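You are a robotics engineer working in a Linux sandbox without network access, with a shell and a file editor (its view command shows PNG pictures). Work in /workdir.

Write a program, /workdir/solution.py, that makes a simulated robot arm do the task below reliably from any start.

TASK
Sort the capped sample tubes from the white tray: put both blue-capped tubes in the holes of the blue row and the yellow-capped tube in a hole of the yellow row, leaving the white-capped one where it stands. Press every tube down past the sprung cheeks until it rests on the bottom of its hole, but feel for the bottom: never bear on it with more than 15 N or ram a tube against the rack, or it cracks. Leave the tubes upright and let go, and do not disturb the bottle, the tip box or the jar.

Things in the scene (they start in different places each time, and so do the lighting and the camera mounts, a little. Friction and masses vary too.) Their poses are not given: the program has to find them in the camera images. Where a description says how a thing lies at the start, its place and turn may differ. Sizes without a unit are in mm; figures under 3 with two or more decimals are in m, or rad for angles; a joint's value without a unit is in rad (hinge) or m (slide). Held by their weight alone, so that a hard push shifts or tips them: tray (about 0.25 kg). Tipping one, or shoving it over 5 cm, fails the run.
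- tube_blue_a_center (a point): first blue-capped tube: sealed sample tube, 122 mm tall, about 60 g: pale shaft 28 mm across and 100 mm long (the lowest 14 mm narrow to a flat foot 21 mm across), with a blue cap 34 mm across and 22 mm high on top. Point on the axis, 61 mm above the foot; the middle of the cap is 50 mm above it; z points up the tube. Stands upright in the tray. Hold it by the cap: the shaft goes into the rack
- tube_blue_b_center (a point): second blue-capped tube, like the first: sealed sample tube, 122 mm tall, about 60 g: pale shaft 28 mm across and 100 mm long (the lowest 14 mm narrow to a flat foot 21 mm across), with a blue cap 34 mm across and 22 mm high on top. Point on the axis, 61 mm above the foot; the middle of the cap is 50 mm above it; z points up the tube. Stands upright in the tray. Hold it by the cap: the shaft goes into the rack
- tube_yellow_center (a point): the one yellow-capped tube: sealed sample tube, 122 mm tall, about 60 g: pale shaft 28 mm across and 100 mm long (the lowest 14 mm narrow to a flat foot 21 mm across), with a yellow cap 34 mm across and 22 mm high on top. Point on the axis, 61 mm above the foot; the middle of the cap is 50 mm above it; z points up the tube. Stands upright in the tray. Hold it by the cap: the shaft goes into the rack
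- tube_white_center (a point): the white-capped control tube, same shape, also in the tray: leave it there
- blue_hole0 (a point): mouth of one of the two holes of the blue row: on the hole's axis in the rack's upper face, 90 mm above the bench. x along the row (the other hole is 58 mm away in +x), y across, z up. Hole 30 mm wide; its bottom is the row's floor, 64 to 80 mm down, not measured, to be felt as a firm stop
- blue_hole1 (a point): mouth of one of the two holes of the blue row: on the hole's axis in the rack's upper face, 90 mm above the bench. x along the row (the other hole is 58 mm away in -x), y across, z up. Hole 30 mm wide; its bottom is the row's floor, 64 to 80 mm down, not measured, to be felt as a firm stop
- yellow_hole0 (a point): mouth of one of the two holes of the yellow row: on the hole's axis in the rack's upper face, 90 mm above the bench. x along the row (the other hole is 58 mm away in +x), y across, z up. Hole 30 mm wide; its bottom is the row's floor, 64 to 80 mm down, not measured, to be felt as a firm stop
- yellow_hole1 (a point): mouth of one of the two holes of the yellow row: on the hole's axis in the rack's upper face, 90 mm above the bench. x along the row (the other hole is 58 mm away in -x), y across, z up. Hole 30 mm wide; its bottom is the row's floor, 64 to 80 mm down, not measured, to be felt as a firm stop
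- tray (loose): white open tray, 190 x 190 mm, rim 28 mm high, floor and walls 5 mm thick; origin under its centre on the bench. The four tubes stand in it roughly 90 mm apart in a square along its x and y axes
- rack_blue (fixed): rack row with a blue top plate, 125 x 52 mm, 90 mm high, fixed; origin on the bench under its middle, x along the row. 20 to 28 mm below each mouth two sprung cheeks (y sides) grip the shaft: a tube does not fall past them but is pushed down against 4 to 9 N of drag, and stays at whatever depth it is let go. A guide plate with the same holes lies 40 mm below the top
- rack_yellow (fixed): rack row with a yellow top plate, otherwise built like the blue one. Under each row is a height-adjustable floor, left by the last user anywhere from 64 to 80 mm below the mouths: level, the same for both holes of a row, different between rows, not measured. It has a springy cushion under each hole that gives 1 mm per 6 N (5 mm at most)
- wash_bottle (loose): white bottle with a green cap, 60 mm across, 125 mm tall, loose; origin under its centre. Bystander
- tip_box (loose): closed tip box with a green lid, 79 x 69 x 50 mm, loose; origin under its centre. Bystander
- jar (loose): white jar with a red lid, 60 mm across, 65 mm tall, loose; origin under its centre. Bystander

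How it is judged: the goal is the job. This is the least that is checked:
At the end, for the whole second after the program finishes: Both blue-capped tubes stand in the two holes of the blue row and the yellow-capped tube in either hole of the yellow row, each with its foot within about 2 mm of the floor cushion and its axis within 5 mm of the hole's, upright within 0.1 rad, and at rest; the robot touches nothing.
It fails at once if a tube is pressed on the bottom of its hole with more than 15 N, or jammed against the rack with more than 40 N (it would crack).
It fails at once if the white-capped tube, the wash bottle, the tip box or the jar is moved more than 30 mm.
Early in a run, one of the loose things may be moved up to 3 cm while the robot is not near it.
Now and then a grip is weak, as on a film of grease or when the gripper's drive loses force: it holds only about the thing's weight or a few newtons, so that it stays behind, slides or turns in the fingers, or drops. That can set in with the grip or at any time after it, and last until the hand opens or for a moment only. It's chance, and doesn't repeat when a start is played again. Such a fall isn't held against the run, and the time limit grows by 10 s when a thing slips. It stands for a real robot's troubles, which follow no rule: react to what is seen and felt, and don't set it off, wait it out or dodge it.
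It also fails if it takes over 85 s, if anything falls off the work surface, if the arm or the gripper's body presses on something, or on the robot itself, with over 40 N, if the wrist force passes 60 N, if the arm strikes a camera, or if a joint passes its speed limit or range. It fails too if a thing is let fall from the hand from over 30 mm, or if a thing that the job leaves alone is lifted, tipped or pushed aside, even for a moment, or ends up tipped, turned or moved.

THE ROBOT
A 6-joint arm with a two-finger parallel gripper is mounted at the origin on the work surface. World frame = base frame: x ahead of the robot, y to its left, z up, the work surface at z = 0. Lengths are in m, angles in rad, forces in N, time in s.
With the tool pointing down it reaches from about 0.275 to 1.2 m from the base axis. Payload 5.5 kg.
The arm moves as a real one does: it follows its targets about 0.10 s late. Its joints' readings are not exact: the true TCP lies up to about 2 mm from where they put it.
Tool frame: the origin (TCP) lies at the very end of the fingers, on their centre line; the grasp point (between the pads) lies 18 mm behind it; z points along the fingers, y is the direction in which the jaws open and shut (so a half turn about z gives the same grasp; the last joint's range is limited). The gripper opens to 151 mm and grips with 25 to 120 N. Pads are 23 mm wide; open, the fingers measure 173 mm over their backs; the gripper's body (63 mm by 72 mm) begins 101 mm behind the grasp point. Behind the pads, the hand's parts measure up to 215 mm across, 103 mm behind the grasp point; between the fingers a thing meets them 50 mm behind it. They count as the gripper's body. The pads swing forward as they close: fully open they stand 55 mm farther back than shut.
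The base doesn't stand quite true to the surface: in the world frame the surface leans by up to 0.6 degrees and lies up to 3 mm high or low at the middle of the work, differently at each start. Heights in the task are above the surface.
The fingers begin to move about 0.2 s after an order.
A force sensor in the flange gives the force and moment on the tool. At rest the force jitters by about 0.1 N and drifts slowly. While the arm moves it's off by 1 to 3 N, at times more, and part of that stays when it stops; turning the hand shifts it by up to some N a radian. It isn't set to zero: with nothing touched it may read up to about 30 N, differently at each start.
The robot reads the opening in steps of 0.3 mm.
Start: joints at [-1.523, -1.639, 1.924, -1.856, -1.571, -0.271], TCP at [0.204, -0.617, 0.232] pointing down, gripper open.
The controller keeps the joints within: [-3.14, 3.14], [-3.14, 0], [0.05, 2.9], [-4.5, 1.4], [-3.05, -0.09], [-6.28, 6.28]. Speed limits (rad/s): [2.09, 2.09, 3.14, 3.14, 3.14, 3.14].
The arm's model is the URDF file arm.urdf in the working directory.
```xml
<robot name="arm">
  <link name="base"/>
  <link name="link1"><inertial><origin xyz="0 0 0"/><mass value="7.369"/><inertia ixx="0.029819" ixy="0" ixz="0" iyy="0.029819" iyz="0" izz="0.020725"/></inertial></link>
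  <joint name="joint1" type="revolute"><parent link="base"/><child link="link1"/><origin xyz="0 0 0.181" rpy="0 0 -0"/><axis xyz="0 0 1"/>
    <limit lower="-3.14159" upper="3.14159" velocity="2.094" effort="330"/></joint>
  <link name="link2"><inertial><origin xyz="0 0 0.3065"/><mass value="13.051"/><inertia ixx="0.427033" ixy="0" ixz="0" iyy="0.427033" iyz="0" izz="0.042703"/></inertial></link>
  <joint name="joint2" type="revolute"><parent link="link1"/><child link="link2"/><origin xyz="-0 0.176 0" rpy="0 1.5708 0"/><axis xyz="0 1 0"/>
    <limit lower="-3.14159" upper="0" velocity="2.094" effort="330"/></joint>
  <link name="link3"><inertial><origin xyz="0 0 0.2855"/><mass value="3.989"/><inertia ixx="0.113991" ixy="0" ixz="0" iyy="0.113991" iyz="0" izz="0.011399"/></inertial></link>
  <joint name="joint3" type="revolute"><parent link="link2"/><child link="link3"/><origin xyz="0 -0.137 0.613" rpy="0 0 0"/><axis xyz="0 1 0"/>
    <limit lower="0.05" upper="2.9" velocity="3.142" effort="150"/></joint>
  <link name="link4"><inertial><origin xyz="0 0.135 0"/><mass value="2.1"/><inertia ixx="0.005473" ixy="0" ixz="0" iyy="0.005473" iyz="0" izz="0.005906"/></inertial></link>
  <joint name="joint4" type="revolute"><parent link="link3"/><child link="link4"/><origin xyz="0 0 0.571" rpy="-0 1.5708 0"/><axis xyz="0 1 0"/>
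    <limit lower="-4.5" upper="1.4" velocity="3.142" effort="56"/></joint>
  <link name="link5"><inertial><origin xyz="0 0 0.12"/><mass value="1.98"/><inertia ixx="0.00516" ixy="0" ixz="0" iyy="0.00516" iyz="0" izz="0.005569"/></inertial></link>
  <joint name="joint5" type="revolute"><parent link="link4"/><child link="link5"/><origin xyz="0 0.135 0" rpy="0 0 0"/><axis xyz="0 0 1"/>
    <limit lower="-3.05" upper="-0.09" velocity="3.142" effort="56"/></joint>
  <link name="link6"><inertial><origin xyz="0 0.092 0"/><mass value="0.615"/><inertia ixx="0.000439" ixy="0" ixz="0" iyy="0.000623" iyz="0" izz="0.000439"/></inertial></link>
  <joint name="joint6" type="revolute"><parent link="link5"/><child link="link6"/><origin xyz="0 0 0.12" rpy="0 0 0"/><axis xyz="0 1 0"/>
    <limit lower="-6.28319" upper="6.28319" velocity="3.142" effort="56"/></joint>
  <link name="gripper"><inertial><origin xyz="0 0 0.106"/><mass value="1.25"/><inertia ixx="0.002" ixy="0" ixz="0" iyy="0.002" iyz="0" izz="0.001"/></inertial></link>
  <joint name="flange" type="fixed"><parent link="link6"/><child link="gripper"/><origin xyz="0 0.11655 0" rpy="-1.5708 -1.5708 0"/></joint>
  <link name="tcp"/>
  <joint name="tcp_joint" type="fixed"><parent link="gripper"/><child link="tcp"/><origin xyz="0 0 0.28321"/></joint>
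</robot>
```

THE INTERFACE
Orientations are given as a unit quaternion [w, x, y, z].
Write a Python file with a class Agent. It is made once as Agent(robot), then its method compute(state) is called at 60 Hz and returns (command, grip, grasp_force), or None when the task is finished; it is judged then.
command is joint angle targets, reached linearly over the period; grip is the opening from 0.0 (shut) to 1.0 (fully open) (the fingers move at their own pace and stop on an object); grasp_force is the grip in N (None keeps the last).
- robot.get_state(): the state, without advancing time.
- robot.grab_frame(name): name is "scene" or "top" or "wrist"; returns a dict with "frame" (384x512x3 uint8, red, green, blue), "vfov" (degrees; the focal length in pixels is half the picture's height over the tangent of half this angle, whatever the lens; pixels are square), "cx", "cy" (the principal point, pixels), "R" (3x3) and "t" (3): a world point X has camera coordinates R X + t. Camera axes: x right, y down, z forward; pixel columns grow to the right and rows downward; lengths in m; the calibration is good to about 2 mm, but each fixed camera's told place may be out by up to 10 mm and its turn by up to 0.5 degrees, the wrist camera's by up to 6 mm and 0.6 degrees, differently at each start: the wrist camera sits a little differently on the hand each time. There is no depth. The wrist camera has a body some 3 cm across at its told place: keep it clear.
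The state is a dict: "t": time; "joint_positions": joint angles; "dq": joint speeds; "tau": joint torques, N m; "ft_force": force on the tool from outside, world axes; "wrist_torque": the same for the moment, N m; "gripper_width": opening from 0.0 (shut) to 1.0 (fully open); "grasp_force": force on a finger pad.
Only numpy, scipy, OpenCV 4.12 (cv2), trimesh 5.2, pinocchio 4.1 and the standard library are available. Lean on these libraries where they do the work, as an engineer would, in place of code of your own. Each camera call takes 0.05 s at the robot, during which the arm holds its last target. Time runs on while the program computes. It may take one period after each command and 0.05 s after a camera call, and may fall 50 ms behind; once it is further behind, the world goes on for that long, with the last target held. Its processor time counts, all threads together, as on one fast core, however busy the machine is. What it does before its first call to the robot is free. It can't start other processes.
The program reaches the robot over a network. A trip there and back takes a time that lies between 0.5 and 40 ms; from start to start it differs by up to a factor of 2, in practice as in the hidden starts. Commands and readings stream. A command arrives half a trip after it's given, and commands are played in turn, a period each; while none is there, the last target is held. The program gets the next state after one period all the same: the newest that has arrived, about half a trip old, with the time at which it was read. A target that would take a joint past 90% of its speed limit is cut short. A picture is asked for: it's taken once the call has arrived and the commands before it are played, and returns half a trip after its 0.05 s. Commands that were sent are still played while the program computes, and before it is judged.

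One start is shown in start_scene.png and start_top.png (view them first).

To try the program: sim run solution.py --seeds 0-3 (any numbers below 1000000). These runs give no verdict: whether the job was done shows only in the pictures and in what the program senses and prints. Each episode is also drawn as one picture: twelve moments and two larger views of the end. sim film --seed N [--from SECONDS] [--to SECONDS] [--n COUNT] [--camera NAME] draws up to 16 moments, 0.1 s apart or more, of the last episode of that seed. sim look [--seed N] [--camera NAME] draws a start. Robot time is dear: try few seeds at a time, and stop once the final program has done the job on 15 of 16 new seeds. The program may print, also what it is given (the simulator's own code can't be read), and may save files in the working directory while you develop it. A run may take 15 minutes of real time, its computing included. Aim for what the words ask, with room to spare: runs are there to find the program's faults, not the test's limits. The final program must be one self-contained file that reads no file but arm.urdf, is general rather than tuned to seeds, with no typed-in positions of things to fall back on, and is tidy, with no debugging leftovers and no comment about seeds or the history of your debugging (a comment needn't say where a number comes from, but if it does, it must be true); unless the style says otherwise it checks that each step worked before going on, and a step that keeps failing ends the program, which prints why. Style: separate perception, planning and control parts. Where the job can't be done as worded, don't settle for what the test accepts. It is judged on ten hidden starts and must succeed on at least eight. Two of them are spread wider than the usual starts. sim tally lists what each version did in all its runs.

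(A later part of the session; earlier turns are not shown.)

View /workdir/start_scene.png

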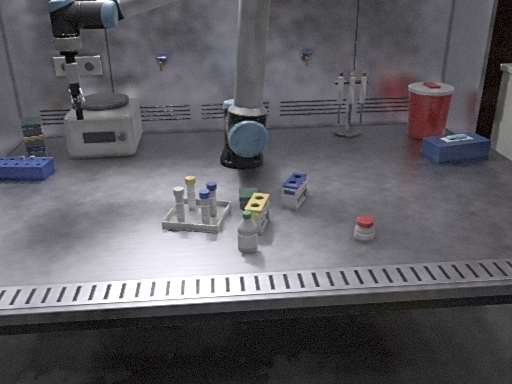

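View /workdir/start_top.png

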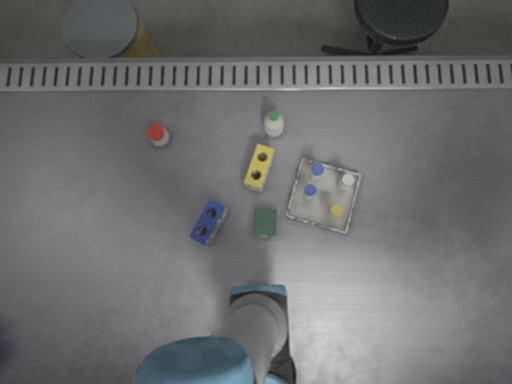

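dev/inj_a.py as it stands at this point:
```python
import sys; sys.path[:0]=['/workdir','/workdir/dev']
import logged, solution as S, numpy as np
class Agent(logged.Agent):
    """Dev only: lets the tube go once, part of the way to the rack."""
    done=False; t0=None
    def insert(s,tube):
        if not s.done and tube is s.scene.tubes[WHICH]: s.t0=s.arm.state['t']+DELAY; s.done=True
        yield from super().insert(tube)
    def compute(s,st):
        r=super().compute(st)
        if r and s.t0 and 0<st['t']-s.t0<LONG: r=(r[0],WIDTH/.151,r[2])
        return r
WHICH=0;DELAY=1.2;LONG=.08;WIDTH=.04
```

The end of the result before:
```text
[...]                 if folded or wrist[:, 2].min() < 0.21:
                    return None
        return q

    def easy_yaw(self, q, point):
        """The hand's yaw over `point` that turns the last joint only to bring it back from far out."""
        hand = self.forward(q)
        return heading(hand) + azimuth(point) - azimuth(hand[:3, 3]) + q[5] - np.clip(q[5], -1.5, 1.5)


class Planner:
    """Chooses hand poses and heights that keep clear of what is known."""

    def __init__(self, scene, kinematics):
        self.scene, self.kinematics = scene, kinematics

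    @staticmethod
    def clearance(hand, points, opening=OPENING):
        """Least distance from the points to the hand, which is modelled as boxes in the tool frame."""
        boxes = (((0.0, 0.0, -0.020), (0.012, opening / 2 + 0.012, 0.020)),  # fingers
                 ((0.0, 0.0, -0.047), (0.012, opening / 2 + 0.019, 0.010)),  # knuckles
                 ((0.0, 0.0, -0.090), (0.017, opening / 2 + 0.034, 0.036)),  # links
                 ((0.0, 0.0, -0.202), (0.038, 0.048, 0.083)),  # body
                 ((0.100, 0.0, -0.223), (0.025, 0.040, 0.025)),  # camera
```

```bash
cd /workdir && sed -n 800,1180p solution.py
```

```bash
cd /workdir && sed -n 1180,1560p solution.py
```

```bash
cd /workdir && sim run dev/inj_a.py --seeds 24-25 2>&1 | tail -60
```

```text
                 ((0.100, 0.0, -0.223), (0.025, 0.040, 0.025)),  # camera
                 ((0.0, 0.0, -0.400), (0.075, 0.075, 0.115)))  # wrist
        local = (points - hand[:3, 3]) @ hand[:3, :3]
        gaps = [np.abs(local - centre) - half for centre, half in boxes]
        return min((np.linalg.norm(np.maximum(g, 0), axis=1) + np.minimum(g.max(1), 0)).min() for g in gaps)

    @staticmethod
    def viewpoint(point, yaw, distance, tilt=0.0):
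        """A hand pose that shows `point` in the upper part of the wrist picture, clear of the fingers."""
        R = downward(yaw, tilt)
        tcp = point - R @ [0.06, 0.0, distance]
        tcp[:2] *= max(1.0, NEAREST_REACH / np.hypot(*tcp[:2]))
        return pose(tcp, R)

    def safe_height(self):
        """A height that clears everything."""
        tops = [tube.cap[2] + CAP_HEIGHT / 2 for tube in self.scene.tubes if not tube.lost]
        return max(tops + [self.scene.bench + TRAY_WALL + TUBE_LENGTH]) + 0.025

    def grasp_yaw(self, tube, q):
        """The turn of the hand that leaves most room round a standing tube's cap."""
        easy = self.kinematics.easy_yaw(q, tube.cap)
        points = self.scene.obstacles(tube)
        points = points[points[:, 2] > tube.cap[2] - 0.04]

        def merit(yaw):
            return min(self.clearance(Hold().placing(tube.foot, yaw), points), 0.03) - 0.004 * abs(yaw - easy)

        return max(easy + np.radians(np.arange(-90, 91, 10)), key=merit)

    def insertion_yaw(self, tube, hole, q):
        """Jaws across the row, unless something stands in the way of that."""
        rack = self.scene.racks[tube.colour]
        points = self.scene.obstacles(tube)
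        points = points[points[:, 2] > rack.centre[2] + 0.005]
        foot = rack.mouth(hole) - UP * FLOOR_DEPTHS[1]
        easy = self.kinematics.easy_yaw(q, foot)

        def merit(yaw):
            room = self.clearance(Hold().placing(foot, yaw), points)
            return min(room, 0.012) - 0.005 * abs(np.sin(yaw - rack.yaw)) - 0.0005 * abs(wrap(yaw - easy))

        return max(rack.yaw + np.radians(np.arange(0, 360, 15)), key=merit)

    def free_spots(self, tube, near):
        """Bare places on the bench among the things, the roomy ones near `near` first."""
        points = self.scene.obstacles(tube)[::3, :2]
        low, high = points.min(0) - [0.0, 0.12], points.max(0) + [-0.03, 0.12]
        spots = []
        for x, y in product(np.arange(low[0], high[0], 0.03), np.arange(low[1], high[1], 0.03)):
            spot = np.array([x, y, self.scene.bench])
            room = np.linalg.norm(points - spot[:2], axis=1).min()
            if room > 0.06 and np.hypot(x, y) > NEAREST_REACH + 0.08 and self.scene.ground(spot) == spot[2]:
                spots.append((np.linalg.norm(spot[:2] - near[:2]) - 4 * min(room, 0.13), spot))
        return [spot for _, spot in sorted(spots, key=lambda s: s[0])]

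    def raised(self, hand, hold):
        """The hand straight above where it is, with the held tube above everything."""
        lowest = apply(hand, np.array([hold.cap, hold.foot, np.zeros(3)]))[:, 2].min()
        return shifted(hand, UP * (self.scene.bench + 0.175 - lowest))

    def set_down(self, tube, hold, q):
        """A hand pose that stands the held tube on a bare place and can be reached from q, or None."""
        hand, points = self.kinematics.forward(q), self.scene.obstacles(tube)
        for spot in self.free_spots(tube, hand[:3, 3])[:24:4]:
            easy = self.kinematics.easy_yaw(q, spot)
            for turn in sorted(np.radians(np.arange(-180, 180, 30)), key=abs):
                goal = hold.placing(spot, easy + turn)
                if (min(self.clearance(shifted(goal, UP * h), points) for h in (0.0, 0.06)) > 0.025
                        and self.kinematics.follow_safely(q, [self.raised(goal, hold), goal]) is not None):
                    return goal
        return None

    def way_down_room(self, hand, points, opening):
        """The hand's least clearance on the last part of its way straight down to a pose."""
        room = self.clearance(hand, points, opening)
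        if room < 0:
            return room
        return min([room] + [self.clearance(shifted(hand, UP * h), points, opening) for h in (0.03, 0.06, 0.09, 0.12)])

    def fallen_grasps(self, tube, points, least_room):
        """The ways to grip a fallen tube, the best first, as (grasp, opening, hold).

        The hand leans over the cap's end, so that it leans the other way once the tube is upright.
        It takes the cap, or the shaft if there is no room round the cap.
        """
        yaw, pitch = azimuth(-tube.axis), np.arcsin(tube.axis[2])
        grips = [(0.0, turn) for turn in (15, 30, 45, 55, 65, 72)] + [(0.045, 55), (0.045, 65), (0.065, 60)]
        options = []
        for (station, turn), gap in product(grips, (0.009, 0.004)):
            tilt = np.pi / 2 - pitch - np.radians(turn)
            if not -0.5 < tilt < 0.9:
                continue
            R, middle = downward(yaw, tilt), tube.cap - tube.axis * station
            radius = SHAFT_RADIUS if station else CAP_RADIUS
            height = max(middle[2] - self.scene.ground(middle), radius)
            depth = min(GRASP_DEPTH, (height - 0.001 - 0.012 * abs(np.sin(tilt))) / np.cos(tilt))
            grasp, opening = pose(middle + R[:, 2] * depth, R), 2 * (radius + gap)
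            room = self.way_down_room(grasp, points, opening)
            if room > least_room:
                merit = min(room, 0.012) + 0.3 * gap - 0.005 * abs(tilt - 0.6) - 0.06 * station
                options.append((merit, grasp, opening, Hold(GRASP_DEPTH - depth, np.radians(turn), station)))
        return [option[1:] for option in sorted(options, key=lambda o: -o[0])]

    def surroundings(self, tube):
        points = self.scene.obstacles(tube)
        return points[np.linalg.norm((points - tube.cap)[:, :2], axis=1) < 0.35]

    def reaches(self, q, hand, hold):
        """The joints once the hand has been down to a pose and up again, or None."""
        above = self.raised(hand, hold)
        return self.kinematics.follow_safely(q, [above, hand, above])

    def stand_up(self, tube, q):
        """How to stand a fallen tube up, as (grasp, opening, hold, standing pose), or None."""
        for grasp, opening, hold in self.fallen_grasps(tube, self.surroundings(tube), 0.001):
            lifted = self.reaches(q, grasp, hold)
            standing = None if lifted is None else self.set_down(tube, hold, lifted)
            if standing is not None:
                return grasp, opening, hold, standing
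        return None

    def drag(self, tube, q):
        """How to slide a fallen tube along its axis to where it can be gripped, as (touch, shift), or None."""
        points, along = self.surroundings(tube), direction(azimuth(tube.axis))
        least_gap = min(tube.gap(points), 0.0) - 0.004
        ways = []
        for sign in (1, -1):
            for distance in np.arange(0.02, 0.17, 0.02):
                moved = Tube(tube.colour, tube.cap + along * sign * distance, tube.axis)
                if moved.gap(points) < least_gap or not within_work(moved.cap):
                    break
                grasps = self.fallen_grasps(moved, points, 0.0)
                usable = [g for g in grasps if self.reaches(q, g[0], g[2]) is not None][:1]
                if usable:
                    room = self.way_down_room(usable[0][0], points, usable[0][1])
                    ways.append((min(room, 0.012) - 0.03 * distance, along * sign * distance))
                    if room > 0.012:
                        break
        easy = self.kinematics.easy_yaw(q, tube.cap)
        touches = [pose(tube.cap - tube.axis * station + UP * radius, downward(easy + turn))
                   for station, radius in ((0.045, SHAFT_RADIUS), (0.07, SHAFT_RADIUS), (0.0, CAP_RADIUS))
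                   for turn in np.radians([0, 30, -30, 60, -60, 90])]
        for _, shift in sorted(ways, key=lambda w: -w[0]):
            rooms = [min(self.clearance(shifted(touch, shift * u), points, 0.0) for u in np.linspace(0, 1, 7))
                     for touch in touches]
            best = np.argmax(np.minimum(rooms, 0.008))
            if rooms[best] > 0.001:
                return touches[best], shift
        return None


# ------------------------------------------------------------------- control

def smooth_step(u):
    """The minimum-jerk way from 0 to 1."""
    return u ** 3 * (10 - 15 * u + 6 * u * u)


class Arm:
    """Motion, grip and touch. The actions are generators that yield once per control period."""

    def __init__(self, kinematics):
        self.kinematics = kinematics
        self.state = self.q = self.target = None
        self.width, self.squeeze = MAX_OPENING, GRIP_FORCE
        self.gripping = False
        self.last_held = None  # the hand's pose when it last held something
        self.forces = deque(maxlen=30)
        self.zero = np.zeros(3)
        self.sinking = 0.0

    def update(self, state):
        self.state = state
        self.forces.append(np.array(state["ft_force"]))
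        if self.q is None:
            self.q = np.array(state["joint_positions"])
            self.target = self.hand
        if self.holding and state["grasp_force"] > 0.5:
            self.last_held = self.hand
        if self.holding and self.grip_is_weak:
            self.squeeze = FIRM_GRIP_FORCE

    def orders(self):
        return self.q, self.width / MAX_OPENING, self.squeeze

    @property
    def hand(self):
        return self.kinematics.forward(np.array(self.state["joint_positions"]))

    @property
    def opening(self):
        return self.state["gripper_width"] * MAX_OPENING

    @property
    def holding(self):
        return self.gripping and self.opening > 0.02

    @property
    def grip_is_weak(self):
        return self.state["grasp_force"] < 0.75 * GRIP_FORCE

    def check_holding(self):
        if self.gripping and not self.holding:
            raise Setback("it has left the fingers")

    def force(self, count=3):
        return np.mean(list(self.forces)[-count:], axis=0) - self.zero

    def command(self, T):
        self.q, self.target = self.kinematics.inverse(T, self.q), T

    def wait(self, seconds):
        self.sinking = 0.0
        for _ in range(round(seconds / DT)):
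            yield

    def settle(self):
        """Wait until the arm has caught up with its target."""
        for _ in range(40):
            yield from self.wait(DT)
            if np.abs(self.q - self.state["joint_positions"]).max() < 2e-4:
                return

    def tare(self):
        yield from self.wait(0.15)
        self.zero = self.zero + self.force(7)

    def move(self, goal, accel=2.0, guard=None):
        """Move smoothly to `goal`; break off if the force changes by more than `guard`."""
        way, joints = self.kinematics.line(self.q, goal)
        duration = self.kinematics.duration(joints, np.linalg.norm((goal - self.target)[:3, 3]), accel)
        before = self.force()
        for u in np.linspace(0, 1, int(duration / DT) + 2)[1:]:
            self.command(way(smooth_step(u)))
            yield from self.wait(DT)
            if guard and np.linalg.norm(self.force() - before) > guard:
                self.command(self.hand)
                yield from self.rise(0.01)
                raise Setback("the hand met something on its way")

    def rise(self, height, accel=2.0):
        yield from self.move(shifted(self.target, UP * height), accel)

    def travel(self, goal, height, accel=2.0):
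        """Go to `goal`, crossing over at no less than `height`."""
        if self.target[2, 3] < height - 0.001:
            yield from self.rise(height - self.target[2, 3], accel)
        yield from self.move(shifted(goal, UP * max(height - goal[2, 3], 0.0)), accel)
        if goal[2, 3] < height - 0.001:
            yield from self.move(goal, accel)

    def await_opening(self):
        for _ in range(120):
            yield from self.wait(DT)
            if abs(self.opening - self.width) < 0.004:
                return
        raise Failure("the fingers do not follow their orders")

    def release(self, width=OPENING):
        self.gripping, self.width, self.squeeze = False, width, GRIP_FORCE
        yield from self.await_opening()

    def close(self):
        """Shut the fingers on a tube."""
        self.width = 0.0
        yield from self.wait(0.3)
        widths = deque(maxlen=8)
        for _ in range(60):
            widths.append(self.opening)
            if len(widths) == widths.maxlen and np.ptp(widths) < 0.0004:
                break
            yield
        if not 0.022 < self.opening < 0.04:
            raise Setback(f"the fingers closed to {self.opening * 1000:.0f} mm, not on the tube")
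        self.gripping, self.last_held = True, self.hand

    def sink(self, speed):
        """One period's step down, giving way to side forces."""
        self.check_holding()
        self.sinking = min(speed, self.sinking + 0.2 * DT)
        side = self.force()[:2]
        give = np.clip(0.0006 * np.sign(side) * np.maximum(np.abs(side) - 1.0, 0), -0.005, 0.005)
        self.command(shifted(self.target, np.r_[give, -self.sinking] * DT))
        yield

    def push(self, z, speed, limit):
        """Go down to the height z; True if an upward force of `limit` stopped the hand first."""
        while self.target[2, 3] > z:
            if self.force(2)[2] > limit:
                self.command(shifted(self.target, UP * (self.hand[2, 3] - self.target[2, 3])))
                self.sinking = 0.0
                return True
            yield from self.sink(min(speed, FEEL_SPEED + np.sqrt(0.3 * (self.target[2, 3] - z))))
        return False

    def drag(self, shift, speed, load):
        """Move sideways by `shift` while bearing down with about `load`."""
        count = int(np.linalg.norm(shift) / speed / DT) + 12
        lowest = self.target[2, 3] - 0.005
        for share in np.diff(smooth_step(np.linspace(0, 1, count))):
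            force = self.force()
            if np.linalg.norm(force) > 4 * load:
                return
            climb = np.clip(0.0005 * (force[2] - load), -0.003 * (self.target[2, 3] > lowest), 0.006)
            self.command(shifted(self.target, shift * share + UP * climb * DT))
            yield from self.wait(DT)

    def feel_floor(self, z):
        """Creep down until the force rises over the steady drag and stays there; False if z comes first."""
        drags = []
        while self.target[2, 3] > z:
            force = self.force()[2]
            drags.append(force)
            drag = np.median(drags[10:-10]) if len(drags) > 26 else np.inf
            if force > min(drag + FLOOR_RISE, PRESS_LIMIT):
                yield from self.wait(0.2)
                load = self.force(5)[2]
                if load > min(drag + FLOOR_RISE / 2, PRESS_LIMIT - 2):
                    return True
            yield from self.sink(FEEL_SPEED)
        return False


# ------------------------------------------------------------------- the job

class Agent:
    def __init__(self, robot):
        self.kinematics = Kinematics()
        self.arm = Arm(self.kinematics)
        self.scene = Perception(robot)
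        self.planner = Planner(self.scene, self.kinematics)
        self.hold, self.gauge = Hold(), None
        self.view = None  # the latest picture of the held tube
        self.steps = self.job()

    def compute(self, state):
        self.arm.update(state)
        try:
            next(self.steps)
        except StopIteration:
            return None
        except (Failure, Setback) as reason:
            self.say(f"giving up: {reason}")
            return None
        return self.arm.orders()

    def say(self, text):
        print(f"{self.arm.state['t']:5.1f} s: {text}")

    def job(self):
        for step in (self.survey, self.measure_racks, self.measure_tray):
            yield from self.persist(step)
        waiting = deque(self.scene.tubes)
        while waiting:
            tube = waiting[0]
            try:
                yield from self.sort(tube)
                waiting.popleft()
            except Setback as reason:
                tube.setbacks += 1
                self.say(f"{tube.colour} tube: {reason}")
                yield from self.let_go(tube)
                if tube.setbacks > TRIES:
                    raise Failure(f"the {tube.colour} tube could not be seated: {reason}") from reason
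                if isinstance(reason, NoRoom):
                    waiting.rotate(-1)
        self.say("all three tubes are seated")

    def persist(self, step):
        for _ in range(TRIES):
            try:
                return (yield from step())
            except Setback as reason:
                self.say(str(reason))
        raise Failure(f"{step.__name__} keeps failing")

    # Finding things

    def survey(self):
        yield from self.arm.wait(0.05)
```

```text
        yield from self.arm.wait(0.05)
        self.scene.survey()

    def go_look(self, point, yaw, distance, tilt=0.0):
        goal = self.planner.viewpoint(point, yaw, distance, tilt)
        yield from self.arm.travel(goal, self.planner.safe_height(), 3.0)
        yield from self.arm.await_opening()
        yield from self.arm.settle()

    def measure_racks(self):
        """See the racks with the hand turned and tilted, which also shows how the camera sits on it."""
        first, second = sorted(self.scene.racks.values(), key=lambda rack: rack.centre[1])
        yaw = heading(self.arm.target)
        for rack, turn, distance, tilt in ((first, 0.0, 0.14, 0.0), (second, 1.2, 0.11, 0.3),
                                           (second, 2.5, 0.08, 0.0), (first, 3.2, 0.08, 0.0)):
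            yield from self.go_look(rack.centre, yaw + turn, distance, tilt)
            self.scene.note_plates()
        self.scene.calibrate()

    def measure_tray(self):
        scene = self.scene
        middle = np.mean([tube.cap for tube in scene.tubes], axis=0)
        yaw = heading(self.arm.target) - 1.4
        yield from self.go_look(middle + 0.03 * direction(yaw), yaw, 0.13)
        view = scene.look()
        scene.find_tubes(view)
        for tube in scene.tubes:
            if not scene.sight_standing(view, tube):
                raise Setback(f"the wrist camera does not show a {tube.colour} tube standing in the tray")
        scene.fit_tray(view)
        scene.find_white(view)
        scene.note_bystanders(view)

    def find(self, tube):
        """Search the bench for a tube that has got away."""
        arm, scene = self.arm, self.scene
        guess = np.r_[tube.cap[:2], scene.bench + 0.03]
        yield from arm.rise(max(self.planner.safe_height() - arm.target[2, 3], 0.0), 3.0)
        arm.width = MAX_OPENING  # out of the picture
        yaw = self.kinematics.easy_yaw(arm.q, guess)
        for offset, turn in ((0.0, 0.0), (0.0, 1.6), (0.2, 1.6), (-0.2, 1.6)):
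            tube.cap = guess + [0.0, offset, 0.0]
            yield from self.go_look(tube.cap - 0.05 * direction(yaw + turn), yaw + turn, 0.32)
            view = scene.look()
            scene.note_bystanders(view)
            scene.note_knocked_over(view)
            if scene.sight_stray(view, tube, 0.6):
                break
        else:
            tube.cap = guess
            raise Setback("it is nowhere to be seen")
        yield from self.inspect(tube)

    def inspect(self, tube):
        """Take a close look from three sides at a tube that has got away."""
        arm, scene = self.arm, self.scene
        arm.width = MAX_OPENING
        sightings = []
        yaw = heading(arm.target) + (1.0 if tube.setbacks > 2 else 0.0)  # from other sides if it keeps going wrong
        for offset in ((0.05, 0.06), (0.05, -0.06), (-0.02, 0.0)):
            point = np.r_[tube.cap[:2], scene.bench] + about_z(yaw) @ [*offset, 0.0]
            yield from self.go_look(point, yaw, 0.19)
            view = scene.look()
            scene.note_knocked_over(view)
            sighting = scene.sight_stray(view, tube, 0.08)
            sightings += [sighting] if sighting else []
        if len(sightings) < 2:
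            raise Setback("its cap is hidden from the camera")
        scene.note_bystanders(sightings[-1][0])
        scene.fit_stray(tube, sightings)
        tube.lost = False
        self.say(f"found the {tube.colour} tube {'standing' if tube.upright else 'fallen over'}")

    # Handling a tube

    def sort(self, tube):
        if tube.lost:
            yield from self.find(tube)
        if not tube.upright:
            yield from self.stand_up(tube)
        if tube.hole is None:
            yield from self.pick(tube)
            yield from self.insert(tube)
        else:
            yield from self.grip_in_hole(tube)
        yield from self.seat(tube)

    def hover(self, tube, yaw, opening=OPENING):
        """Bring the open hand over the cap of an upright tube."""
        self.arm.width = opening
        yield from self.arm.travel(Hold().placing(tube.foot + UP * 0.07, yaw), self.planner.safe_height(), 3.0)
        yield from self.arm.await_opening()
        yield from self.arm.settle()

    def grip(self, tube):
        self.hold = Hold()
        yield from self.arm.close()
        self.view = self.scene.look()
        self.gauge = HoldGauge(tube.colour, self.view, self.arm.hand)

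    def check_hold(self, tube, with_tilt=False):
        """Measure how the tube now sits in the fingers; True if it has not moved there since the last time."""
        arm, before = self.arm, self.hold
        yield from arm.settle()
        arm.check_holding()
        self.view = self.scene.look()
        slide = self.gauge.slide(self.view, arm.hand, before.slide)
        self.hold = self.gauge.hold(self.view, arm.hand, slide) if with_tilt else Hold(slide, before.tilt)
        return abs(self.hold.slide - before.slide) < 0.003 and abs(self.hold.tilt - before.tilt) < 0.03

    def sight_at_rest(self, tube):
        """Measure where a tube stands; one that has been handled is watched until it stops rocking."""
        expected, seen = tube.cap, deque(maxlen=3 if tube.setbacks else 1)
        for _ in range(20):
            if not self.scene.sight_standing(self.scene.look(), tube):
                tube.lost = True
                raise Setback("it is not standing where it was")
            seen.append(tube.cap)
            if len(seen) == seen.maxlen and np.ptp(seen, axis=0)[:2].max() < 0.001:
                break
            tube.cap, tube.sightings = expected, []
            yield from self.arm.wait(0.05)
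        else:
            raise Setback("it does not come to rest")
        shift = (tube.cap - expected) * [1, 1, 0]
        if not tube.setbacks and np.linalg.norm(shift) > 0.008:
            self.scene.move_tray(shift, tube)

    def pick(self, tube):
        """Take a standing tube by its cap and lift it a little to see that it comes along."""
        arm = self.arm
        yield from self.hover(tube, self.planner.grasp_yaw(tube, arm.q))
        yield from self.sight_at_rest(tube)
        grasp = Hold().placing(tube.foot, heading(arm.target))
        if np.linalg.norm((grasp - arm.target)[:2, 3]) > 0.003:
            yield from arm.move(shifted(grasp, UP * 0.06))
        yield from arm.move(grasp, 1.0, guard=12.0)
        try:
            yield from self.grip(tube)
            if find_rim(self.view, tube.colour, tube.cap, 0.008) is None:
                raise Setback("its cap does not sit right between the fingers")
            yield from arm.rise(0.008, 0.4)
            if not (yield from self.check_hold(tube)) or arm.grip_is_weak:
                raise Setback("the grip is weak")
        except Setback:
            arm.gripping = False
            yield from arm.tare()
            yield from arm.push(grasp[2, 3], 0.012, 3.0)
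            yield from arm.release()
            tube.cap, tube.sightings = apply(grasp, Hold().cap), []
            raise

    def depth(self, tube):
        """How far below the mouth of its row the held tube's foot is to be."""
        return self.scene.racks[tube.colour].centre[2] - apply(self.arm.target, self.hold.foot)[2]

    def level(self, tube, depth):
        """The TCP height that puts the held tube's foot at that depth."""
        return self.arm.target[2, 3] + self.depth(tube) - depth

    def free_hole(self, tube):
        taken = [t.hole for t in self.scene.tubes if t.colour == tube.colour and t is not tube]
        return next(hole for hole in (0, 1) if hole not in taken)

    def note_in_hole(self, tube, depth):
        tube.cap = self.scene.racks[tube.colour].mouth(tube.hole) + UP * (CAP_ABOVE_FOOT - depth)

    def insert(self, tube):
        """Carry the tube to its row and lead it down a hole as far as the cheeks."""
        arm, hole = self.arm, self.free_hole(tube)
        mouth = self.scene.racks[tube.colour].mouth(hole)
        yaw = self.planner.insertion_yaw(tube, hole, arm.q)
        height = self.planner.safe_height() + self.hold.foot[2]
        yield from arm.travel(self.hold.placing(mouth + UP * 0.03, yaw), height, 1.5)
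        unmoved = yield from self.check_hold(tube, with_tilt=True)
        if not unmoved:
            self.say(f"{tube.colour} tube has slid {self.hold.slide * 1000:.0f} mm and turned {self.hold.tilt:.2f} rad")
        # A tube can only turn about the jaws' axis, so a missed hole is sought at right angles to that.
        for attempt, miss in enumerate((0.0, 0.006, -0.006, 0.0, 0.012, -0.012)):
            if attempt or not unmoved:
                foot = mouth + direction(yaw) * miss + UP * max(-self.depth(tube), 0.0)
                yield from arm.move(self.hold.placing(foot, yaw), 0.3)
                yield from arm.settle()
            if (yield from self.enter(tube, -0.004 if unmoved else -0.010)):
                break
            self.say(f"{tube.colour} tube met the rack")
            yield from self.check_hold(tube)
            if self.depth(tube) > CHEEK_DEPTH - 0.008:  # it had slid down to the cheeks
                break
            yield from arm.rise(max(self.depth(tube), 0.0) + 0.004, 0.3)
        else:
            raise Setback("its foot does not find the hole")
        tube.hole = hole
        # The shaft now passes through the mouth, so the cap's offset from there tells how the tube leans.
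        offset = apply(arm.target, self.hold.cap) - mouth
        lean = offset @ direction(yaw) / offset[2]
        if abs(lean) > 0.03:
            foot = mouth - UP * self.depth(tube)
            self.hold.tilt -= lean
            yield from arm.move(self.hold.placing(foot, yaw), 0.1)
        yield from arm.push(self.level(tube, CHEEK_DEPTH), 0.025, 8.0)
        yield from self.check_hold(tube)
        if abs(self.hold.slide) > 0.008 or abs(self.hold.tilt) > 0.03:
            raise Setback("it needs a fresh grip")

    def enter(self, tube, slow_from):
        """Lower the tube's foot into the mouth, slowly where it might land on the plate; False if it is stopped."""
        yield from self.arm.tare()
        for depth, speed, limit in ((slow_from, 0.04, 4.0), (0.003, 0.008, 3.0), (0.016, 0.018, 7.0)):
            if (yield from self.arm.push(self.level(tube, depth), speed, limit)):
                return False
        return True

    def grip_in_hole(self, tube):
        """Take a fresh grip on a tube in its hole.

        Above the guide plate it can lean along the row, so there the jaws close along the row and right it.
        """
        arm, rack = self.arm, self.scene.racks[tube.colour]
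        yaw, depth = heading(arm.target), rack.centre[2] - tube.foot[2]
        if depth < GUIDE_DEPTH + 0.004:
            easy = self.kinematics.easy_yaw(arm.q, tube.cap)
            yaw = min(rack.yaw + np.pi / 2, rack.yaw - np.pi / 2, key=lambda y: abs(wrap(y - easy)))
            yield from self.hover(tube, yaw, WIDE_OPENING)
            yield from arm.move(Hold().placing(tube.foot + UP * 0.04, yaw))
        grasp = Hold().placing(tube.foot, yaw)
        yield from arm.move(shifted(grasp, UP * max(arm.target[2, 3] - grasp[2, 3], 0.0)), 0.5, guard=8.0)
        yield from arm.settle()
        yield from arm.tare()
        if (yield from arm.push(grasp[2, 3], 0.03, 3.0)):
            yield from arm.rise(0.01)
            raise Setback("the fingers landed on its cap")
        try:
            yield from self.grip(tube)
        except Setback:
            tube.hole, tube.lost = None, True
            raise
        if depth > FEEL_DEPTH:
            yield from arm.rise(0.009, 0.1)  # a run-up, to feel the drag before the floor

    def seat(self, tube):
        """Press the tube past the cheeks onto the floor of its hole, let go, and see that it stays."""
        arm = self.arm
        if (yield from arm.push(self.level(tube, GUIDE_DEPTH + 0.008), 0.02, JAM_LIMIT)):
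            raise Setback("it sticks in the hole")
        if not (yield from self.check_hold(tube)):
            raise Setback("it slides in the fingers")
        if tube.setbacks:
            self.check_depth(tube)
        if (yield from arm.push(self.level(tube, FEEL_DEPTH), 0.02, JAM_LIMIT)):
            raise Setback("it sticks in the hole")
        felt = yield from arm.feel_floor(self.level(tube, FLOOR_DEPTHS[1] + DEPTH_MARGIN))
        load = arm.force(5)[2]
        yield from arm.rise(0.0006)
        if not (yield from self.check_hold(tube)):
            raise Setback("it slides in the fingers")
        if not felt:
            self.hold.slide -= 0.008
            raise Setback("no floor was felt, so it must sit deeper in the fingers than thought")
        depth = self.depth(tube)
        if depth < FLOOR_DEPTHS[0] - DEPTH_MARGIN:
            raise Setback("it stops short of any floor")
        self.note_in_hole(tube, depth)
        yield from arm.release(NARROW_OPENING)
        yield from arm.rise(0.05)
        yield from arm.settle()
        if not self.scene.cap_shows(self.scene.look(), tube) and not tube.felt_floor:
            tube.felt_floor = True  # if a second press finds the floor too, that outweighs the picture
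            raise Setback("it is not seen to stay down")
        self.say(f"{tube.colour} tube seated {depth * 1000:.0f} mm down, pressed with {load:.0f} N")

    def check_depth(self, tube):
        """See that a tube that the guide plate has righted is as deep as it is thought to be."""
        self.note_in_hole(tube, self.depth(tube))
        rise = find_rim(self.view, tube.colour, tube.cap, 0.018)
        if rise is not None and not -0.005 < rise < 0.008 and self.depth(tube) < FEEL_DEPTH:
            self.hold.slide -= rise
            raise Setback("it is not as deep as thought")

    def drag_clear(self, tube):
        """Slide a fallen tube out of a tight place with the tips of the shut fingers."""
        arm = self.arm
        plan = self.planner.drag(tube, arm.q)
        if plan is None:
            raise NoRoom("there is no room to take hold of it")
        touch, shift = plan
        tube.lost = True
        arm.width = 0.0
        yield from arm.move(shifted(touch, UP * (arm.target[2, 3] - touch[2, 3])), 3.0)
        yield from arm.await_opening()
        yield from arm.move(shifted(touch, UP * 0.02), 2.0, guard=15.0)
        yield from arm.settle()
        yield from arm.tare()
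        touched = yield from arm.push(touch[2, 3] + 0.006, 0.03, 2.0)
        if touched or (yield from arm.push(touch[2, 3] - 0.007, 0.008, 2.0)):
            yield from arm.drag(shift, 0.06, 4.0)
            tube.cap = tube.cap + shift
        yield from arm.rise(self.planner.safe_height() - arm.target[2, 3])
        yield from self.inspect(tube)

    def stand_up(self, tube):
        """Take a fallen tube and stand it on a bare place of the bench."""
        arm = self.arm
        for _ in range(3):
            plan = self.planner.stand_up(tube, arm.q)
            if plan is not None:
                break
            yield from self.drag_clear(tube)
        else:
            raise NoRoom("it cannot be got out into the open")
        tube.lost = True
        grasp, arm.width, self.hold, standing = plan
        above = self.planner.raised(grasp, self.hold)
        yield from arm.move(above, 3.0)
        yield from arm.await_opening()
        yield from arm.move(shifted(grasp, UP * 0.045), 2.0, guard=15.0)
        yield from arm.settle()
        yield from arm.tare()
        touched = yield from arm.push(grasp[2, 3] + 0.005, 0.04, 5.0)
        if touched or (yield from arm.push(grasp[2, 3], 0.01, 5.0)):
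            if arm.target[2, 3] > grasp[2, 3] + 0.008:
                raise Setback("the fingers met something beside it")
            yield from arm.rise(0.003)
        self.hold.slide += (arm.target[2, 3] - grasp[2, 3]) * -grasp[2, 2]
        yield from arm.close()
        yield from arm.move(above, 1.5)
        yield from self.set_down(tube, standing)

    def set_down(self, tube, standing):
        """Stand the held tube on the bench with the hand at `standing`, and let go."""
        arm = self.arm
        for goal in (self.planner.raised(standing, self.hold), shifted(standing, UP * 0.025)):
            arm.check_holding()
            yield from arm.move(goal, 1.5)
        yield from arm.settle()
        yield from arm.tare()
        if not (yield from arm.push(standing[2, 3] + 0.008, 0.04, 3.0)):
            yield from arm.push(standing[2, 3] - 0.012, 0.01, 2.5)
        yield from arm.settle()
        arm.check_holding()
        tube.cap = np.r_[apply(arm.hand, self.hold.cap)[:2], self.scene.bench + CAP_ABOVE_FOOT]
        tube.axis, tube.sightings, tube.lost = UP.copy(), [], False
        yield from arm.release()
        yield from arm.move(shifted(arm.target, -0.045 * arm.target[:3, 2]), 1.5)

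    def let_go(self, tube):
        """After a setback, leave the tube somewhere safe, or note where it was lost."""
        arm = self.arm
        if arm.holding and tube.hole is None:
            yield from arm.move(self.planner.raised(arm.target, self.hold), 1.5)
            standing = self.planner.set_down(tube, self.hold, arm.q)
            if standing is None:
                raise Failure("there is no bare place to stand the tube")
            try:
                yield from self.set_down(tube, standing)
                return
            except Setback as reason:
                self.say(f"{tube.colour} tube: {reason}")
        if arm.holding:
            self.note_in_hole(tube, max(self.depth(tube), CHEEK_DEPTH))
        elif arm.gripping:
            hole = self.free_hole(tube) if tube.hole is None else tube.hole
            mouth = self.scene.racks[tube.colour].mouth(hole)
            tube.cap, tube.axis = apply(arm.last_held, self.hold.cap), UP.copy()
            tube.lost = np.linalg.norm((tube.cap - mouth)[:2]) > 0.015
            if not tube.lost:
                tube.hole = hole
                self.note_in_hole(tube, CHEEK_DEPTH)
        yield from arm.release()
```

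```text
seed 24: ran (97.42 s, 1.68 s of it while the program computed)
  peaks (forces smoothed over 0.04 s; joint_speed as a share of its limit): {'wrist_N': 9.05, 'joint_speed': 0.81}
  printed:
    log /workdir/dev/logs/1799222061988.pkl
      6.0 s:    cal [-5.6 -3.7  0.3  5.3  1.5 -7.8 -0.8] [[572.2, 79.7, 90.6], [608.7, 205.4, 92.9]] by 3
     13.2 s: blue tube: it has left the fingers
     19.8 s: found the blue tube fallen over
     35.7 s: blue tube: it does not come to rest
     38.0 s: blue tube: it does not come to rest
     40.5 s: blue tube: it does not come to rest
     43.4 s:    hold slide 6.5 tilt 0.000 pad 2
     44.5 s: blue tube: the grip is weak
     61.2 s: blue tube seated 75 mm down, pressed with 9 N
     78.1 s: blue tube seated 75 mm down, pressed with 9 N
     96.0 s: yellow tube seated 78 mm down, pressed with 8 N
     96.0 s: all three tubes are seated
seed 25: stopped at 85.00 s: out of time (85.0 s, 1.21 s of it while the program computed)
  peaks (forces smoothed over 0.04 s; joint_speed as a share of its limit): {'wrist_N': 9.82, 'joint_speed': 0.84}
  printed:
    log /workdir/dev/logs/1799222062380.pkl
      6.5 s:    cal [-4.1  2.  -0.4  0.3 -1.9 -8.3 -0. ] [[557.7, 177.4, 88.6], [458.7, 70.9, 91.0]] by 3
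     13.6 s: blue tube: it has left the fingers
     18.1 s: found the blue tube fallen over
     26.1 s: found the blue tube fallen over
     54.6 s: blue tube seated 72 mm down, pressed with 8 N
     71.5 s: blue tube seated 71 mm down, pressed with 8 N
seed 24 drawn, picture: /workdir/pics/film_34_24.png
seed 25 drawn, picture: /workdir/pics/film_34_25.png
2 run
```

View /workdir/pics/film_34_24.png

```bash
cd /workdir && sim run solution.py --seeds 30-33 2>&1 | tail -60
```

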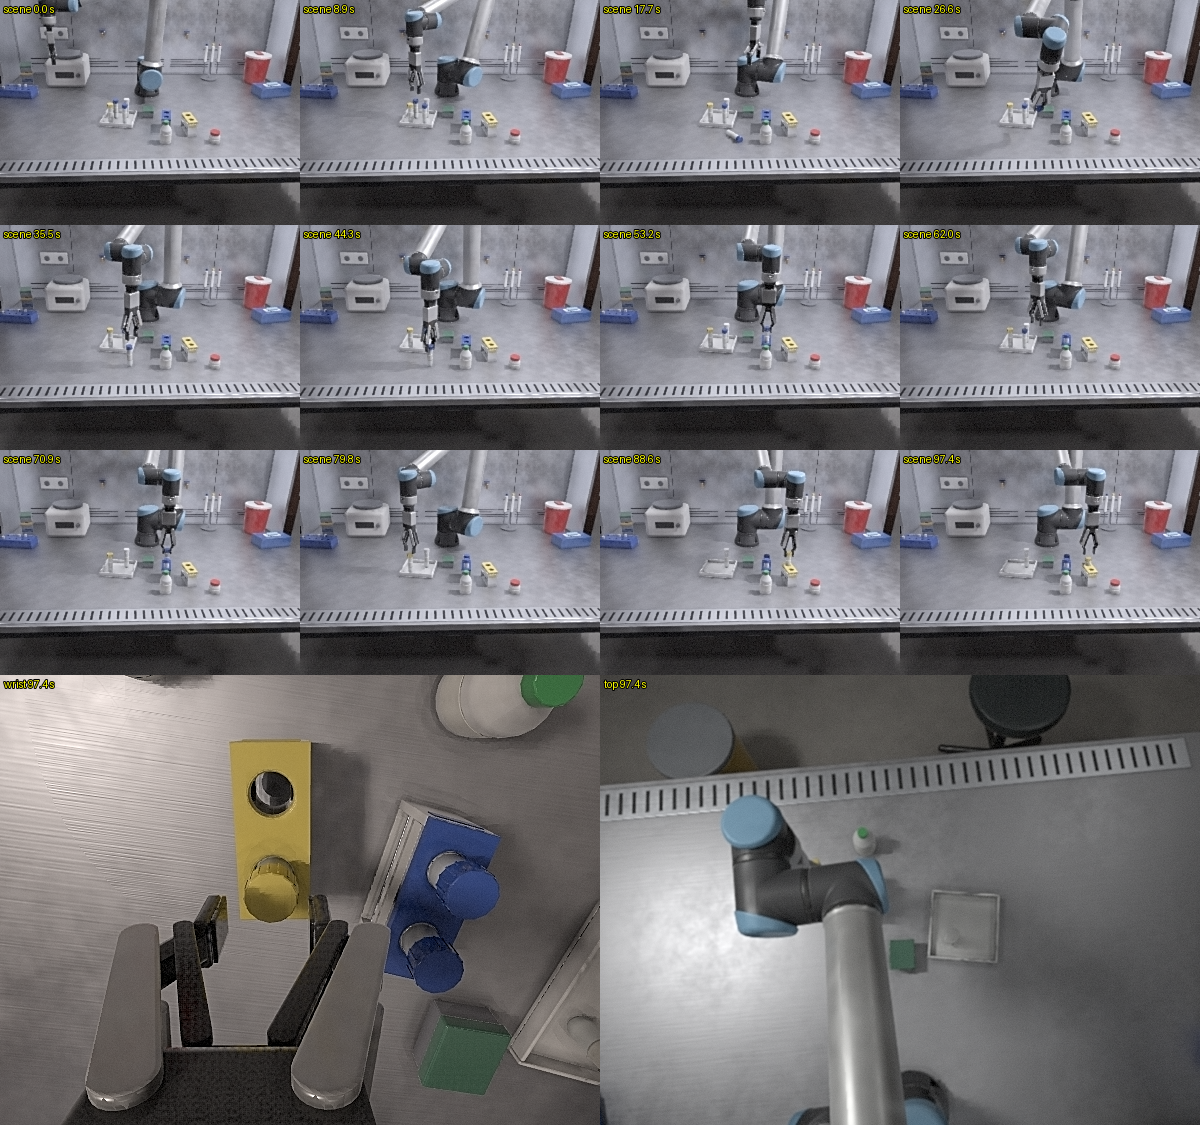

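```text
seed 30: ran (61.04 s, 0.53 s of it while the program computed)
  peaks (forces smoothed over 0.04 s; joint_speed as a share of its limit): {'wrist_N': 10.14, 'joint_speed': 0.82}
  printed:
     24.4 s: blue tube seated 74 mm down, pressed with 10 N
     41.6 s: blue tube seated 74 mm down, pressed with 10 N
     59.7 s: yellow tube seated 80 mm down, pressed with 8 N
     59.7 s: all three tubes are seated
seed 31: ran (60.27 s, 0.58 s of it while the program computed)
  peaks (forces smoothed over 0.04 s; joint_speed as a share of its limit): {'wrist_N': 8.07, 'joint_speed': 0.84}
  printed:
     24.9 s: blue tube seated 76 mm down, pressed with 8 N
     42.3 s: blue tube seated 76 mm down, pressed with 9 N
     58.9 s: yellow tube seated 69 mm down, pressed with 8 N
     58.9 s: all three tubes are seated
seed 32: ran (62.33 s, 0.56 s of it while the program computed)
  peaks (forces smoothed over 0.04 s; joint_speed as a share of its limit): {'wrist_N': 8.83, 'joint_speed': 0.82}
  printed:
     26.8 s: blue tube seated 80 mm down, pressed with 9 N
     45.0 s: blue tube seated 82 mm down, pressed with 9 N
     61.0 s: yellow tube seated 67 mm down, pressed with 9 N
     61.0 s: all three tubes are seated
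seed 33: ran (57.88 s, 0.31 s of it while the program computed)
  peaks (forces smoothed over 0.04 s; joint_speed as a share of its limit): {'wrist_N': 8.37, 'joint_speed': 0.81}
  printed:
     23.6 s: blue tube seated 76 mm down, pressed with 7 N
     40.3 s: blue tube seated 77 mm down, pressed with 9 N
     56.5 s: yellow tube seated 69 mm down, pressed with 8 N
     56.5 s: all three tubes are seated
seed 30 drawn, picture: /workdir/pics/film_38_30.png
seed 31 drawn, picture: /workdir/pics/film_38_31.png
seed 32 drawn, picture: /workdir/pics/film_38_32.png
seed 33 drawn, picture: /workdir/pics/film_38_33.png
4 run
```

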